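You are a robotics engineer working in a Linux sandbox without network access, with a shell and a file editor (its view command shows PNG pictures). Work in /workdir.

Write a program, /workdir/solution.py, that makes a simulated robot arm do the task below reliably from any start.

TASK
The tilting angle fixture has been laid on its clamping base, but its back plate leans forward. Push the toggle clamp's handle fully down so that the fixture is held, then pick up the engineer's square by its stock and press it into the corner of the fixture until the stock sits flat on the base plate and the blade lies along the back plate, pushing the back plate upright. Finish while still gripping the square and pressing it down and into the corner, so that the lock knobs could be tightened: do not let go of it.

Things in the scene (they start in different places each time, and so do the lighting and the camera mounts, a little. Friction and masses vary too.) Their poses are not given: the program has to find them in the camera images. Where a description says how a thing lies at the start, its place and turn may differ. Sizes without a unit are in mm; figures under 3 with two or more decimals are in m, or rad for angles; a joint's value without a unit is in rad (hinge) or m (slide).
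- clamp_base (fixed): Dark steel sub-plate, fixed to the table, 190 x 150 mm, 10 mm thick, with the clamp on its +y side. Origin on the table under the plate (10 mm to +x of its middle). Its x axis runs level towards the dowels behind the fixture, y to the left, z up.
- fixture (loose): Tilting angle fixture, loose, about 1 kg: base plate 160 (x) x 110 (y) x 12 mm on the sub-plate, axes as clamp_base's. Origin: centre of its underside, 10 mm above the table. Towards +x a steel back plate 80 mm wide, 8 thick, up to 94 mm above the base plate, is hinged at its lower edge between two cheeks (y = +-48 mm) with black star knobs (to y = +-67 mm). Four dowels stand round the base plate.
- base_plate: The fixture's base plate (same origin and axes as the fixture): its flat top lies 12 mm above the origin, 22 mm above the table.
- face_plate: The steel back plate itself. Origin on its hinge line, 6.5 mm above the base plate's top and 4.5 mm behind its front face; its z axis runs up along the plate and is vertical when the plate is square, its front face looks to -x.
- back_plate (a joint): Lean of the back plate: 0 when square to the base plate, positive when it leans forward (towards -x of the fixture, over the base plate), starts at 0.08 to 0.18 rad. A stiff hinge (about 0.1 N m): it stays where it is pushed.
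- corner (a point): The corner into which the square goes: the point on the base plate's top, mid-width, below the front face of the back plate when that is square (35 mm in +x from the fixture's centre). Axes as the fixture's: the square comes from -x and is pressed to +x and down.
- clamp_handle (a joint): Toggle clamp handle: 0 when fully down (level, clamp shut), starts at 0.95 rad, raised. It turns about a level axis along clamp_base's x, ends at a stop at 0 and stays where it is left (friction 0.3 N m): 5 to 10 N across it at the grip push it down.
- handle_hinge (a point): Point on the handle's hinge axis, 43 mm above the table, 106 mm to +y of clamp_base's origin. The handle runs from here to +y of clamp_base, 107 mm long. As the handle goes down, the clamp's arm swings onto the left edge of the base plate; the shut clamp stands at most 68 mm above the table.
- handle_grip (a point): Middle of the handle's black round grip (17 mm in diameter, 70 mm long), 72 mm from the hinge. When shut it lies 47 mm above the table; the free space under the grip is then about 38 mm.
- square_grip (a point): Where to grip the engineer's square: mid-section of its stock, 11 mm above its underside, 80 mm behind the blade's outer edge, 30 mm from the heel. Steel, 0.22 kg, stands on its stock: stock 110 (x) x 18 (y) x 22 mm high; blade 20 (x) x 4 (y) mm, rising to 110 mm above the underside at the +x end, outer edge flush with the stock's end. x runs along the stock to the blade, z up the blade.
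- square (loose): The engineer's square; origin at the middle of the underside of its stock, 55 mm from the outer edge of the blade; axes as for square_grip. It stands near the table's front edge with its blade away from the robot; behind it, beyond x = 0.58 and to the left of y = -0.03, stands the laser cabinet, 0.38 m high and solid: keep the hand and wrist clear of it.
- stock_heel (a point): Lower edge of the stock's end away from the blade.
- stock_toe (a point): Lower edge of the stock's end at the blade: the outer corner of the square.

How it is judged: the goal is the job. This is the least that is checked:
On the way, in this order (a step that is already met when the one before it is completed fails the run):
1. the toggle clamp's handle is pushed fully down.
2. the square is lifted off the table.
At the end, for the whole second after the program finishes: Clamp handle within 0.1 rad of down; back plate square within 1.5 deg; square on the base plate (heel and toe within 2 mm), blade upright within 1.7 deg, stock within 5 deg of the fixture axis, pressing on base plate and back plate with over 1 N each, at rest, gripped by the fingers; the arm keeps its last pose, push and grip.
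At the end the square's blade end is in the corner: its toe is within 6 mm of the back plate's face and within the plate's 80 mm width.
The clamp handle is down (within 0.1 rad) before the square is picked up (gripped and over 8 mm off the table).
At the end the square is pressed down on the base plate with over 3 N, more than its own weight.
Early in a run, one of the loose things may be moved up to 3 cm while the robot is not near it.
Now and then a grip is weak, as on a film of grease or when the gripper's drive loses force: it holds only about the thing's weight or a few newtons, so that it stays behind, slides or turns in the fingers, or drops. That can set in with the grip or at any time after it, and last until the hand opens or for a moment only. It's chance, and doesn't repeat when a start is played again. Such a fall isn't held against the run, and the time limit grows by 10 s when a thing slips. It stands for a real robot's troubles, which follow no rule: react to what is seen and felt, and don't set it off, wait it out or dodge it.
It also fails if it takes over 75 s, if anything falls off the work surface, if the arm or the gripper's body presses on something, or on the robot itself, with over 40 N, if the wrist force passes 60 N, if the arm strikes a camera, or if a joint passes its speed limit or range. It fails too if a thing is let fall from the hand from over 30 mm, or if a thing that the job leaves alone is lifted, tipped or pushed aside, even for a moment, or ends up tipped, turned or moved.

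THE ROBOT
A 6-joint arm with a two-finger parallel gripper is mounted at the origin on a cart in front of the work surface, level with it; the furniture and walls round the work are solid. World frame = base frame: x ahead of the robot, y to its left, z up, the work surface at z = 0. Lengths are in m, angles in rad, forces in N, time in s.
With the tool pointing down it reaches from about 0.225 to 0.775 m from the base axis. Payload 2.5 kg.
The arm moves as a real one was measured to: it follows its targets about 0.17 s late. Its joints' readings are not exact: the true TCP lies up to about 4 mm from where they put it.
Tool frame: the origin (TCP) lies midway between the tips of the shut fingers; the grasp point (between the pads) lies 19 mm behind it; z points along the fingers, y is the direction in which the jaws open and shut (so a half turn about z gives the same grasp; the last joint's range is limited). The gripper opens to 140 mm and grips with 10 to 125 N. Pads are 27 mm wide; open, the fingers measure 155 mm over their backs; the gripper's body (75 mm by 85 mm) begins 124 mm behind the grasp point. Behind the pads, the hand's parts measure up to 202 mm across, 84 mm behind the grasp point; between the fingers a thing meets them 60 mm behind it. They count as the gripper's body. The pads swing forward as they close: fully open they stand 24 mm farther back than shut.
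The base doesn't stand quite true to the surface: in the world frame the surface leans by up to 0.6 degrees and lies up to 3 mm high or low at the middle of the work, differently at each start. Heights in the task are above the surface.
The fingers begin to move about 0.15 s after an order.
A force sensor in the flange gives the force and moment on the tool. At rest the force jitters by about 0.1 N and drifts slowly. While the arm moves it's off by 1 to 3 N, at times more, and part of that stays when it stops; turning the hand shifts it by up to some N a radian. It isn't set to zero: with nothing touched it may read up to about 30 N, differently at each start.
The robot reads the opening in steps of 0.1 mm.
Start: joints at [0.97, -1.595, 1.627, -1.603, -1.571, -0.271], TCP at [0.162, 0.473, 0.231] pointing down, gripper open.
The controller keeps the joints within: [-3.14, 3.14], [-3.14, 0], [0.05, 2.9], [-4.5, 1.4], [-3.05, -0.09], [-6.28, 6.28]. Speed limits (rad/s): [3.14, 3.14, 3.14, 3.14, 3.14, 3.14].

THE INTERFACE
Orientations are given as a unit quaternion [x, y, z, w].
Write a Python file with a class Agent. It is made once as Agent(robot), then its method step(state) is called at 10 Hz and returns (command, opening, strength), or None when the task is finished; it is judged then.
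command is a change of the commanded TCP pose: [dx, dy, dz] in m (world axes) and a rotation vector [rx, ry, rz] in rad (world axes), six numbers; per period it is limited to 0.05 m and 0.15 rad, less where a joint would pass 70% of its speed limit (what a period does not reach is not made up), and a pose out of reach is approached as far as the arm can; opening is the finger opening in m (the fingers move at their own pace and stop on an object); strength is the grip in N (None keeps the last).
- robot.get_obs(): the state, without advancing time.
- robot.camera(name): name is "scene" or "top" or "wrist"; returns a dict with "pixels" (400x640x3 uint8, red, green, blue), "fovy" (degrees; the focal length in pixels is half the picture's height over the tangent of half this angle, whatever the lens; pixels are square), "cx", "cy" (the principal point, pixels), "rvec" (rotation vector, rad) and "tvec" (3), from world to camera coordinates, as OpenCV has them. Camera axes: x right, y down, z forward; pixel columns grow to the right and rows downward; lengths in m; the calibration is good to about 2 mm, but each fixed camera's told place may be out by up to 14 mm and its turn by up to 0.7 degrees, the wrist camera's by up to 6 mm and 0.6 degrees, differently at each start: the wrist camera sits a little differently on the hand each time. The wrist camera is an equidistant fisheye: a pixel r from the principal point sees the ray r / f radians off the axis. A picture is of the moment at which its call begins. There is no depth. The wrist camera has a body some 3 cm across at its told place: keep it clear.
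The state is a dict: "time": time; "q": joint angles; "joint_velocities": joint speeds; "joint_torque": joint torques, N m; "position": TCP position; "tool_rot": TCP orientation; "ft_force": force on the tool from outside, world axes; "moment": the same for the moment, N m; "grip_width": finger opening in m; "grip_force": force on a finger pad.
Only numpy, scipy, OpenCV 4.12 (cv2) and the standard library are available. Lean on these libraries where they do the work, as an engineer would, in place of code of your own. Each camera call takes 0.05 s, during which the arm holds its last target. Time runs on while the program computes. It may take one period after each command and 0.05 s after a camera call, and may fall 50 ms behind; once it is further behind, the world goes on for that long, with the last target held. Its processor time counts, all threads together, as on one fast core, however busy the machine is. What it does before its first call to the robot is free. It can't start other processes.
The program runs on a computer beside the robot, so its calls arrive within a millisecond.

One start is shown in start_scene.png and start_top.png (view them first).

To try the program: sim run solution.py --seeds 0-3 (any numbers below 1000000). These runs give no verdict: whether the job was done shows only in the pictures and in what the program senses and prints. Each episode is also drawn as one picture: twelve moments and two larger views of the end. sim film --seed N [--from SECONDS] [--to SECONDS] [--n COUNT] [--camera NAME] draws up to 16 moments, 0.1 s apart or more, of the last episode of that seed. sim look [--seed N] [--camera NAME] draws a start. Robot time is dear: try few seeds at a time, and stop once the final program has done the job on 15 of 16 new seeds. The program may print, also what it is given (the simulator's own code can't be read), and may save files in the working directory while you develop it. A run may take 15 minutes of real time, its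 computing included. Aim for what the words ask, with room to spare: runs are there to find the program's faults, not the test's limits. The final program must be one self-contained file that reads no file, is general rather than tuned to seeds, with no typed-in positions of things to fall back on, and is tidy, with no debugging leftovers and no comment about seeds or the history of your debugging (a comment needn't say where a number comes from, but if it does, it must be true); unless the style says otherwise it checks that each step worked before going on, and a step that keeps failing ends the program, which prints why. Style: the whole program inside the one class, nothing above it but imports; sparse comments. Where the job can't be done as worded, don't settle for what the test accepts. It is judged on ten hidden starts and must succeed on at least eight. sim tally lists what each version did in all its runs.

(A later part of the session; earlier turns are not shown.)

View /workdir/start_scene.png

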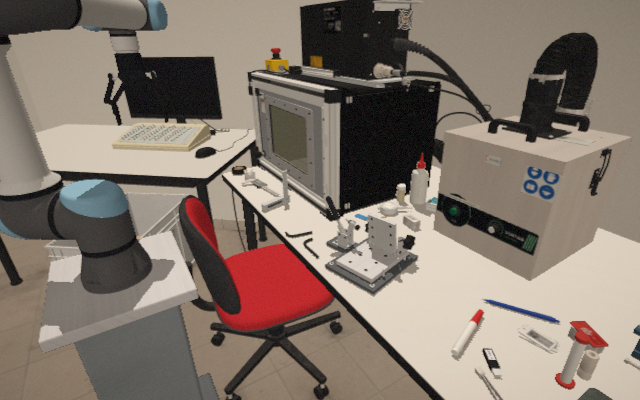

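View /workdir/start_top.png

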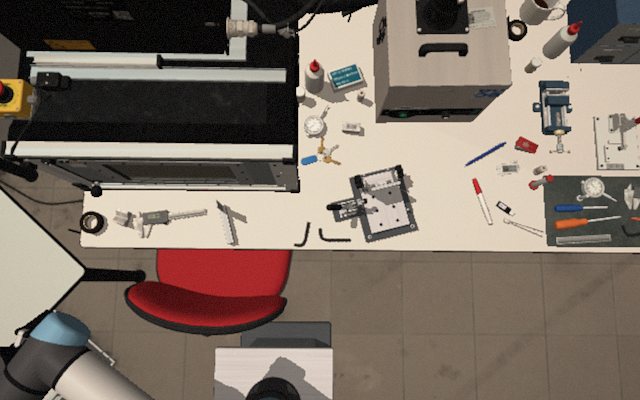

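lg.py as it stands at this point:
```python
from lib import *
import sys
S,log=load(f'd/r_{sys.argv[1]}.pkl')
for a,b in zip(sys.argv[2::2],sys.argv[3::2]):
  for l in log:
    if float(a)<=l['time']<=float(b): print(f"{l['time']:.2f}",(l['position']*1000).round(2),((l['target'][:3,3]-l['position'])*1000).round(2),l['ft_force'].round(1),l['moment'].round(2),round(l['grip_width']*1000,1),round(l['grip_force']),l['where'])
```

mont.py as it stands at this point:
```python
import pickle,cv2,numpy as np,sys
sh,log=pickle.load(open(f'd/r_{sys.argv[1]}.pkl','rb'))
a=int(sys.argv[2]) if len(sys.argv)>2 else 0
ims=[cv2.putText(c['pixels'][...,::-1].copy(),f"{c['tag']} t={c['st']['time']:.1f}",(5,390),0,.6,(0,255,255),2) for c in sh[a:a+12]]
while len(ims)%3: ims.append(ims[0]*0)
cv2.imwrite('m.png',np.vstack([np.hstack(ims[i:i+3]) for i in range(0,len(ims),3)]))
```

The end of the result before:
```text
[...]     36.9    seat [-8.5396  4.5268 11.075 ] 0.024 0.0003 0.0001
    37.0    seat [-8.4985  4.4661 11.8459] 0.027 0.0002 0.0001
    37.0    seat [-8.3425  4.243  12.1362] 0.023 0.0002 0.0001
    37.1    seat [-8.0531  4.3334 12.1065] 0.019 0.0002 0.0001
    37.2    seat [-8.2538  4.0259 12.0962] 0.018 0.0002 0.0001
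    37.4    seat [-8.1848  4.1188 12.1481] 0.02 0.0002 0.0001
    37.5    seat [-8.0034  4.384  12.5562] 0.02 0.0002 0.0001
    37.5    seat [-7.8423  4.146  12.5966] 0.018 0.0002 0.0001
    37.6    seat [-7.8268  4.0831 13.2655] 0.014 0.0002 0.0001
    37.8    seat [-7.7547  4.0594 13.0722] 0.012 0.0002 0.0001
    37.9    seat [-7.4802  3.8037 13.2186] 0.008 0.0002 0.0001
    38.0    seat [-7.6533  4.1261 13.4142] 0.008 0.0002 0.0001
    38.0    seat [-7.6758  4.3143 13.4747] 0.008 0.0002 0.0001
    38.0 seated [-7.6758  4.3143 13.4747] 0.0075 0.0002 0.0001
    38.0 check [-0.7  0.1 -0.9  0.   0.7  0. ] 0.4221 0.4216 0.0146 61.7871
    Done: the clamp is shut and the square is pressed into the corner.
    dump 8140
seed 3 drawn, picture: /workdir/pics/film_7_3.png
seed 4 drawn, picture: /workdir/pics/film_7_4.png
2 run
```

```bash
cd /workdir; python3 lg.py 66161 24.5 28.6 7 12.8 | cut -c1-150; python3 mont.py 66161 3
```

View /workdir/m.png

```text
24.53 [520.87  67.39   1.12] [-0.01  0.   -1.55] [ 3.1 -0.5  2. ] [-0.17  0.37 -0.02] 34.0 0 pick_up/advance
24.63 [521.02  67.38   0.77] [-0.15  0.01  0.53] [-3.9 -1.  13.1] [0.14 1.85 0.2 ] 34.0 6 pick_up/move
24.73 [521.08  67.37   0.69] [-0.22  0.03  3.85] [-7.3 -1.  18.7] [0.27 2.75 0.31] 34.0 9 pick_up/move
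24.83 [520.89  67.4    1.2 ] [-0.03 -0.01  5.07] [ 2.6 -0.5  0.9] [-0.2   0.49 -0.  ] 34.0 0 pick_up/move
24.93 [520.85  67.4    3.05] [ 0.01 -0.01  3.22] [ 3.1 -0.6  0.2] [-0.22  0.39 -0.01] 34.0 0 pick_up
25.03 [520.91  67.39   4.99] [-0.04  0.    1.29] [3.3 0.1 0.5] [-0.2   0.39 -0.01] 34.0 0 pick_up
25.13 [520.9   67.39   5.88] [-0.04  0.01  0.4 ] [3.  0.1 0.2] [-0.19  0.38 -0.02] 28.4 0 pick_up
25.23 [520.89  67.39   6.16] [-0.03  0.01  0.11] [3.  0.3 0.1] [-0.21  0.39 -0.02] 22.3 0 pick_up
25.33 [521.    67.39   6.37] [-0.14  0.   -0.1 ] [ 3.  -0.8  2.1] [-0.13  0.34 -0.01] 16.9 20 pick_up/wait
25.43 [521.17  67.36   6.59] [-0.31  0.04 -0.32] [ 2.4 -0.5  4.3] [-0.09  0.32 -0.  ] 14.6 61 pick_up/wait
25.53 [521.16  67.36   6.58] [-0.3   0.04 -0.31] [ 2.7 -0.9  3.7] [-0.09  0.24 -0.01] 14.6 61 pick_up/wait
25.63 [520.96  67.37   6.38] [-0.1   0.03 -0.11] [ 3.6 -1.1  0.5] [-0.22  0.17 -0.05] 17.2 16 pick_up/wait
25.73 [520.96  67.37   6.37] [-0.1   0.03 -0.09] [ 2.7 -1.3  1.2] [-0.22  0.27 -0.05] 17.2 15 let_go
25.83 [520.96  67.37   6.37] [-0.1   0.03 -0.09] [ 2.8 -0.8  1.4] [-0.23  0.27 -0.05] 17.2 14 let_go
25.93 [520.89  67.38   6.31] [-0.03  0.01 -0.03] [ 3.  -0.9  0.6] [-0.19  0.38 -0.02] 19.9 0 let_go
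26.03 [520.86  67.39   6.27] [0. 0. 0.] [ 2.7 -0.9  0.6] [-0.22  0.37 -0.01] 20.0 0 let_go
26.13 [520.86  67.39   6.27] [0. 0. 0.] [ 2.9 -0.6  0.5] [-0.22  0.39 -0.01] 21.0 0 let_go
26.23 [520.86  67.4    6.27] [-0. -0. -0.] [ 3.1 -0.3  0.3] [-0.23  0.39 -0.02] 22.0 0 let_go
26.33 [520.86  67.39   6.27] [0. 0. 0.] [ 2.9 -1.   0.4] [-0.2   0.39 -0.01] 27.6 0 let_go
26.43 [520.86  67.39   6.27] [-0.5  -0.24  3.11] [ 2.9 -0.9  0.4] [-0.21  0.39 -0.02] 33.7 0 let_go/move
26.53 [520.75  67.35   6.49] [-1.93 -0.95 11.36] [ 3.3 -0.6 -0.1] [-0.22  0.38 -0.03] 34.0 0 let_go/move
26.63 [520.32  67.2    8.61] [-4.26 -2.16 21.7 ] [ 3.3 -0.5 -0.8] [-0.2   0.39 -0.01] 34.0 0 let_go/move
26.73 [519.21  66.66  14.53] [-7.28 -3.66 30.68] [ 2.9 -1.5 -0.8] [-0.23  0.38 -0.05] 34.0 0 let_go/move
26.83 [517.16  65.57  24.5 ] [-10.82  -5.31  36.79] [ 3.6  0.2 -0.1] [-0.21  0.37 -0.01] 34.0 0 let_go/move
26.93 [513.91  63.84  37.6 ] [-14.51  -6.99  40.01] [ 3.8 -0.4 -1. ] [-0.21  0.38 -0.02] 34.0 0 let_go/move
27.03 [509.26  61.44  52.61] [-17.69  -8.43  40.38] [ 3.8 -1.  -0.4] [-0.19  0.37 -0.01] 34.0 0 let_go/move
27.13 [503.25  58.38  68.46] [-19.61  -9.27  37.98] [ 2.7 -1.6 -0.2] [-0.22  0.36 -0.03] 34.0 0 let_go/move
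27.23 [496.16  54.83  84.03] [-19.55  -9.17  33.01] [ 3.  -0.3 -0.1] [-0.2   0.36 -0.02] 34.0 0 let_go/move
27.33 [488.57  51.08  98.24] [-16.98  -7.89  25.73] [ 3.  -0.8 -0.1] [-0.22  0.39 -0.02] 34.0 0 let_go/move
27.43 [481.35  47.58 110.13] [-11.64  -5.31  16.33] [ 2.3 -0.9 -0.9] [-0.22  0.42 -0.02] 34.0 0 let_go/move
27.53 [475.54  44.8  118.83] [-4.2  -5.86  8.37] [ 2.5 -0.8 -0.2] [-0.22  0.44 -0.03] 34.0 0 find_square/move
27.63 [472.14  42.9  123.81] [  3.27 -12.27   5.24] [ 3.4 -1.1 -0.4] [-0.2   0.44 -0.01] 34.0 0 find_square/move
27.73 [471.74  40.02 126.23] [  8.98 -20.2    5.23] [ 3.2 -0.6  0.2] [-0.15  0.46  0.  ] 34.0 0 find_square/move
27.83 [474.09  34.05 128.08] [ 11.94 -25.03   5.79] [ 2.9 -0.6  0.2] [-0.14  0.42 -0.01] 34.0 0 find_square/move
27.93 [478.3   25.21 130.26] [ 11.81 -24.5    5.46] [ 4.  -0.1 -0.1] [-0.18  0.4  -0.02] 34.0 0 find_square/move
28.03 [483.16  15.24 132.53] [  8.59 -17.86   3.93] [ 2.3  0.1 -0.4] [-0.22  0.38 -0.  ] 34.0 0 find_square/move
28.13 [487.46   6.39 134.49] [ 4.29 -9.    1.97] [ 3.4 -0.7 -0.3] [-0.29  0.35 -0.04] 34.0 0 find_square/move/wait
28.23 [490.14   0.76 135.7 ] [ 1.6  -3.38  0.76] [ 3.3 -1.8 -0.4] [-0.27  0.34 -0.04] 34.0 0 find_square/move/wait
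28.33 [491.23  -1.56 136.21] [ 0.51 -1.06  0.25] [ 3.3 -0.8  0.4] [-0.24  0.36 -0.04] 34.0 0 find_square/move/wait
28.43 [491.6   -2.3  136.38] [ 0.15 -0.31  0.08] [ 3.4 -0.4  0.1] [-0.22  0.38 -0.02] 34.0 0 find_square/move/wait
28.53 [491.69  -2.52 136.43] [-2.71  3.89  0.02] [ 3.3 -0.4  0.1] [-0.23  0.4   0.01] 34.0 0 find_square/move
7.05 [ 507.92 -282.82  111.48] [-0.22  0.42 -0.21] [ 2.6 -0.7  0.6] [-0.44 -0.27 -0.02] 0.0 0 shut_clamp
7.15 [ 507.92 -282.79  111.39] [-0.86  1.64 -0.42] [ 2.8 -0.9  0.3] [-0.44 -0.27 -0.02] 0.0 0 shut_clamp
7.25 [ 507.75 -282.49  111.29] [-1.72  3.28 -0.84] [ 3.2 -1.2  0.3] [-0.44 -0.28 -0.04] 0.0 0 shut_clamp
7.35 [ 507.29 -281.62  111.07] [-2.59  4.95 -1.41] [ 2.4 -1.3  0. ] [-0.46 -0.28 -0.03] 0.0 0 shut_clamp
7.45 [ 506.47 -280.07  110.64] [-3.37  6.44 -2.12] [ 2.5 -0.9  0.2] [-0.45 -0.28 -0.04] 0.0 0 shut_clamp
7.55 [ 505.34 -277.9   110.  ] [-4.02  7.68 -2.99] [ 3.5 -1.3 -0.5] [-0.46 -0.28 -0.01] 0.0 0 shut_clamp
7.65 [ 503.92 -275.19  109.04] [-4.52  8.61 -3.95] [ 3.5 -1.5  0.5] [-0.47 -0.29 -0.03] 0.0 0 shut_clamp
7.75 [ 502.28 -272.04  107.73] [-4.85  9.23 -5.  ] [ 3.2 -1.   0. ] [-0.44 -0.27 -0.03] 0.0 0 shut_clamp
7.85 [ 500.47 -268.58  106.04] [-5.01  9.53 -6.07] [ 3.2 -1.7  0.4] [-0.45 -0.29 -0.03] 0.0 0 shut_clamp
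7.95 [ 498.75 -265.28  104.08] [-5.2   9.86 -7.24] [ 4.5 -4.1  3.5] [-1.2  -0.64 -0.01] -0.0 2 shut_clamp
8.05 [ 496.9  -261.72  101.73] [-5.15  9.73 -8.33] [ 4.7 -4.1  3.9] [-1.04 -0.55 -0.  ] -0.0 2 shut_clamp
8.15 [ 494.97 -258.01   98.86] [-4.85  9.13 -9.09] [ 4.3 -3.4  3.8] [-0.84 -0.44 -0.02] -0.0 2 shut_clamp
8.25 [ 493.11 -254.43   95.64] [-4.45  8.32 -9.59] [ 3.9 -2.2  4.3] [-0.6  -0.33 -0.02] -0.0 2 shut_clamp
8.35 [ 491.38 -251.09   92.16] [-3.96  7.35 -9.78] [ 4.1 -2.2  5.3] [-0.37 -0.22 -0.02] -0.0 2 shut_clamp
8.45 [ 489.81 -248.05   88.53] [-3.43  6.29 -9.64] [ 3.4 -2.1  4.7] [-0.42 -0.27 -0.04] -0.0 2 shut_clamp
8.55 [ 488.45 -245.44   84.87] [-2.89  5.23 -9.12] [ 3.5 -1.4  4.8] [-0.1  -0.14 -0.05] 0.0 2 shut_clamp
8.65 [ 487.25 -243.11   81.32] [-2.31  4.09 -8.24] [3.4 0.2 6.1] [ 0.23  0.02 -0.05] 0.0 2 shut_clamp
8.75 [ 486.26 -241.19   78.02] [-1.76  3.   -7.01] [2.4 1.2 5.9] [ 0.55  0.15 -0.06] 0.0 2 shut_clamp
8.85 [ 485.48 -239.66   75.11] [-1.23  1.97 -5.42] [2.3 1.4 6.1] [ 0.79  0.25 -0.06] 0.0 2 shut_clamp
8.95 [ 484.92 -238.54   72.77] [-0.77  1.01 -3.55] [2.1 2.2 6.6] [ 1.01  0.32 -0.08] 0.0 2 shut_clamp
9.05 [ 484.51 -237.74   71.02] [-0.36  0.22 -1.8 ] [2.  3.  5.6] [ 1.06  0.31 -0.08] 0.0 2 shut_clamp
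9.15 [ 484.31 -237.33   70.05] [-0.21 -0.09 -1.42] [1.9 2.3 6.2] [ 1.12  0.32 -0.1 ] 0.0 2 shut_clamp/advance
9.25 [ 484.25 -237.23   69.62] [-0.2  -0.08 -1.58] [1.7 1.9 6.1] [ 0.92  0.25 -0.08] 0.0 2 shut_clamp/advance
9.35 [ 484.19 -237.12   69.18] [-0.2  -0.09 -1.72] [1.2 2.7 6.2] [ 1.12  0.34 -0.09] 0.0 2 shut_clamp/advance
9.45 [ 484.1  -236.93   68.62] [-0.16 -0.17 -1.76] [1.3 2.6 6.6] [ 1.3   0.45 -0.07] 0.0 2 shut_clamp/advance
9.55 [ 484.05 -236.88   68.06] [-0.17 -0.11 -1.78] [1.4 2.6 6.6] [ 1.16  0.39 -0.09] 0.0 2 shut_clamp/advance
9.65 [ 483.99 -236.76   67.47] [-0.17 -0.13 -1.77] [1.7 2.5 5.9] [ 1.18  0.4  -0.07] 0.0 2 shut_clamp/advance
9.75 [ 483.92 -236.64   66.88] [-0.16 -0.13 -1.78] [2.1 2.5 6.8] [ 1.14  0.39 -0.08] 0.0 2 shut_clamp/advance
9.85 [ 483.88 -236.57   66.29] [-0.17 -0.1  -1.77] [1.9 2.6 6.4] [ 1.09  0.39 -0.08] 0.0 2 shut_clamp/advance
9.95 [ 483.8  -236.41   65.71] [-0.14 -0.16 -1.78] [1.6 2.8 7.1] [ 1.29  0.48 -0.07] -0.0 2 shut_clamp/advance
10.05 [ 483.75 -236.33   65.12] [-0.15 -0.13 -1.78] [1.4 3.1 6.5] [ 1.22  0.46 -0.07] -0.0 2 shut_clamp/advance
10.15 [ 483.67 -236.19   64.53] [-0.13 -0.17 -1.78] [1.5 3.1 6.7] [ 1.29  0.5  -0.07] -0.0 3 shut_clamp/advance
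10.25 [ 483.61 -236.05   63.94] [-0.12 -0.2  -1.78] [1.1 2.9 6.4] [ 1.36  0.55 -0.07] -0.0 3 shut_clamp/advance
10.35 [ 483.54 -235.91   63.35] [-0.11 -0.23 -1.77] [0.9 3.1 6.7] [ 1.43  0.61 -0.07] -0.0 3 shut_clamp/advance
10.45 [ 483.47 -235.77   62.76] [-0.09 -0.27 -1.77] [0.6 3.6 6.6] [ 1.51  0.63 -0.08] -0.0 3 shut_clamp/advance
10.55 [ 483.4  -235.63   62.16] [-0.08 -0.3  -1.76] [0.5 4.  6.8] [ 1.57  0.66 -0.06] -0.0 3 shut_clamp/advance
10.65 [ 483.33 -235.49   61.57] [-0.07 -0.34 -1.75] [0.2 4.4 6.2] [ 1.67  0.7  -0.08] -0.0 3 shut_clamp/advance
10.75 [ 483.26 -235.34   60.97] [-0.05 -0.37 -1.74] [0.9 4.2 6.4] [ 1.74  0.73 -0.07] -0.0 3 shut_clamp/advance
10.85 [ 483.24 -235.34   60.39] [-0.09 -0.27 -1.75] [1.3 3.6 6.4] [ 1.46  0.62 -0.05] -0.0 3 shut_clamp/advance
10.95 [ 483.17 -235.21   59.8 ] [-0.08 -0.29 -1.75] [0.7 4.2 6.4] [ 1.53  0.65 -0.07] -0.0 3 shut_clamp/advance
11.05 [ 483.1  -235.08   59.2 ] [-0.06 -0.32 -1.74] [0.9 4.1 6.9] [ 1.61  0.66 -0.06] -0.0 3 shut_clamp/advance
11.15 [ 483.04 -234.94   58.6 ] [-0.05 -0.36 -1.73] [1.2 3.7 6.7] [ 1.64  0.68 -0.07] -0.0 3 shut_clamp/advance
11.25 [ 482.97 -234.81   58.  ] [-0.04 -0.38 -1.72] [0.4 4.5 6.5] [ 1.69  0.7  -0.09] -0.0 3 shut_clamp/advance
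11.35 [ 482.91 -234.68   57.41] [-0.04 -0.4  -1.72] [0.7 4.7 6.1] [ 1.72  0.72 -0.09] -0.0 3 shut_clamp/advance
11.45 [ 482.85 -234.56   56.81] [-0.03 -0.41 -1.71] [0.4 5.1 6.1] [ 1.74  0.72 -0.07] -0.0 3 shut_clamp/advance
11.55 [ 482.79 -234.44   56.22] [-0.03 -0.42 -1.7 ] [0.5 4.4 5.9] [ 1.78  0.71 -0.08] -0.0 3 shut_clamp/advance
11.65 [ 482.73 -234.32   55.63] [-0.02 -0.44 -1.7 ] [0.5 4.7 6.2] [ 1.77  0.73 -0.08] -0.0 3 shut_clamp/advance
11.75 [ 482.68 -234.21   55.06] [-0.03 -0.45 -1.72] [0.2 4.5 6.6] [ 1.89  0.8  -0.08] -0.0 3 shut_clamp/advance
11.85 [ 482.64 -234.11   54.52] [-0.04 -0.44 -1.76] [0.3 4.7 7.4] [ 1.98  0.87 -0.06] -0.0 4 shut_clamp/advance
11.95 [ 482.59 -234.01   53.97] [-0.05 -0.43 -1.8 ] [0.8 5.1 7.9] [ 2.03  0.92 -0.09] -0.0 4 shut_clamp/advance
12.05 [ 482.55 -233.91   53.43] [-0.07 -0.42 -1.85] [0.1 4.9 8.9] [ 2.12  0.97 -0.07] -0.0 4 shut_clamp/advance
12.15 [ 482.52 -233.82   52.89] [-0.09 -0.41 -1.9 ] [ 0.1  5.  10.2] [ 2.21  1.06 -0.06] -0.0 5 shut_clamp/advance
12.25 [ 482.55 -233.8    52.52] [-0.18 -0.32 -2.11] [-0.1  5.  15.4] [ 2.61  1.5  -0.01] -0.1 8 shut_clamp/advance
12.35 [ 482.58 -233.81   52.21] [-0.21 -0.32 -1.81] [-0.9  5.4 20.3] [2.97 1.92 0.04] -0.1 10 shut_clamp/wait
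12.45 [ 482.61 -233.82   51.97] [-0.24 -0.3  -1.56] [-1.9  5.  24.8] [3.33 2.3  0.07] -0.1 12 shut_clamp/wait
12.55 [ 482.63 -233.82   51.88] [-0.26 -0.3  -1.47] [-2.5  5.2 26.2] [3.46 2.49 0.08] -0.1 13 shut_clamp/wait
12.65 [ 482.63 -233.82   51.85] [-0.26 -0.3   1.24] [-2.3  5.6 26.3] [3.51 2.52 0.09] -0.1 13 shut_clamp/move
12.75 [ 482.57 -233.76   52.  ] [-0.2  -0.36  8.86] [-1.7  4.9 22. ] [3.17 2.17 0.06] -0.1 11 shut_clamp/move
```

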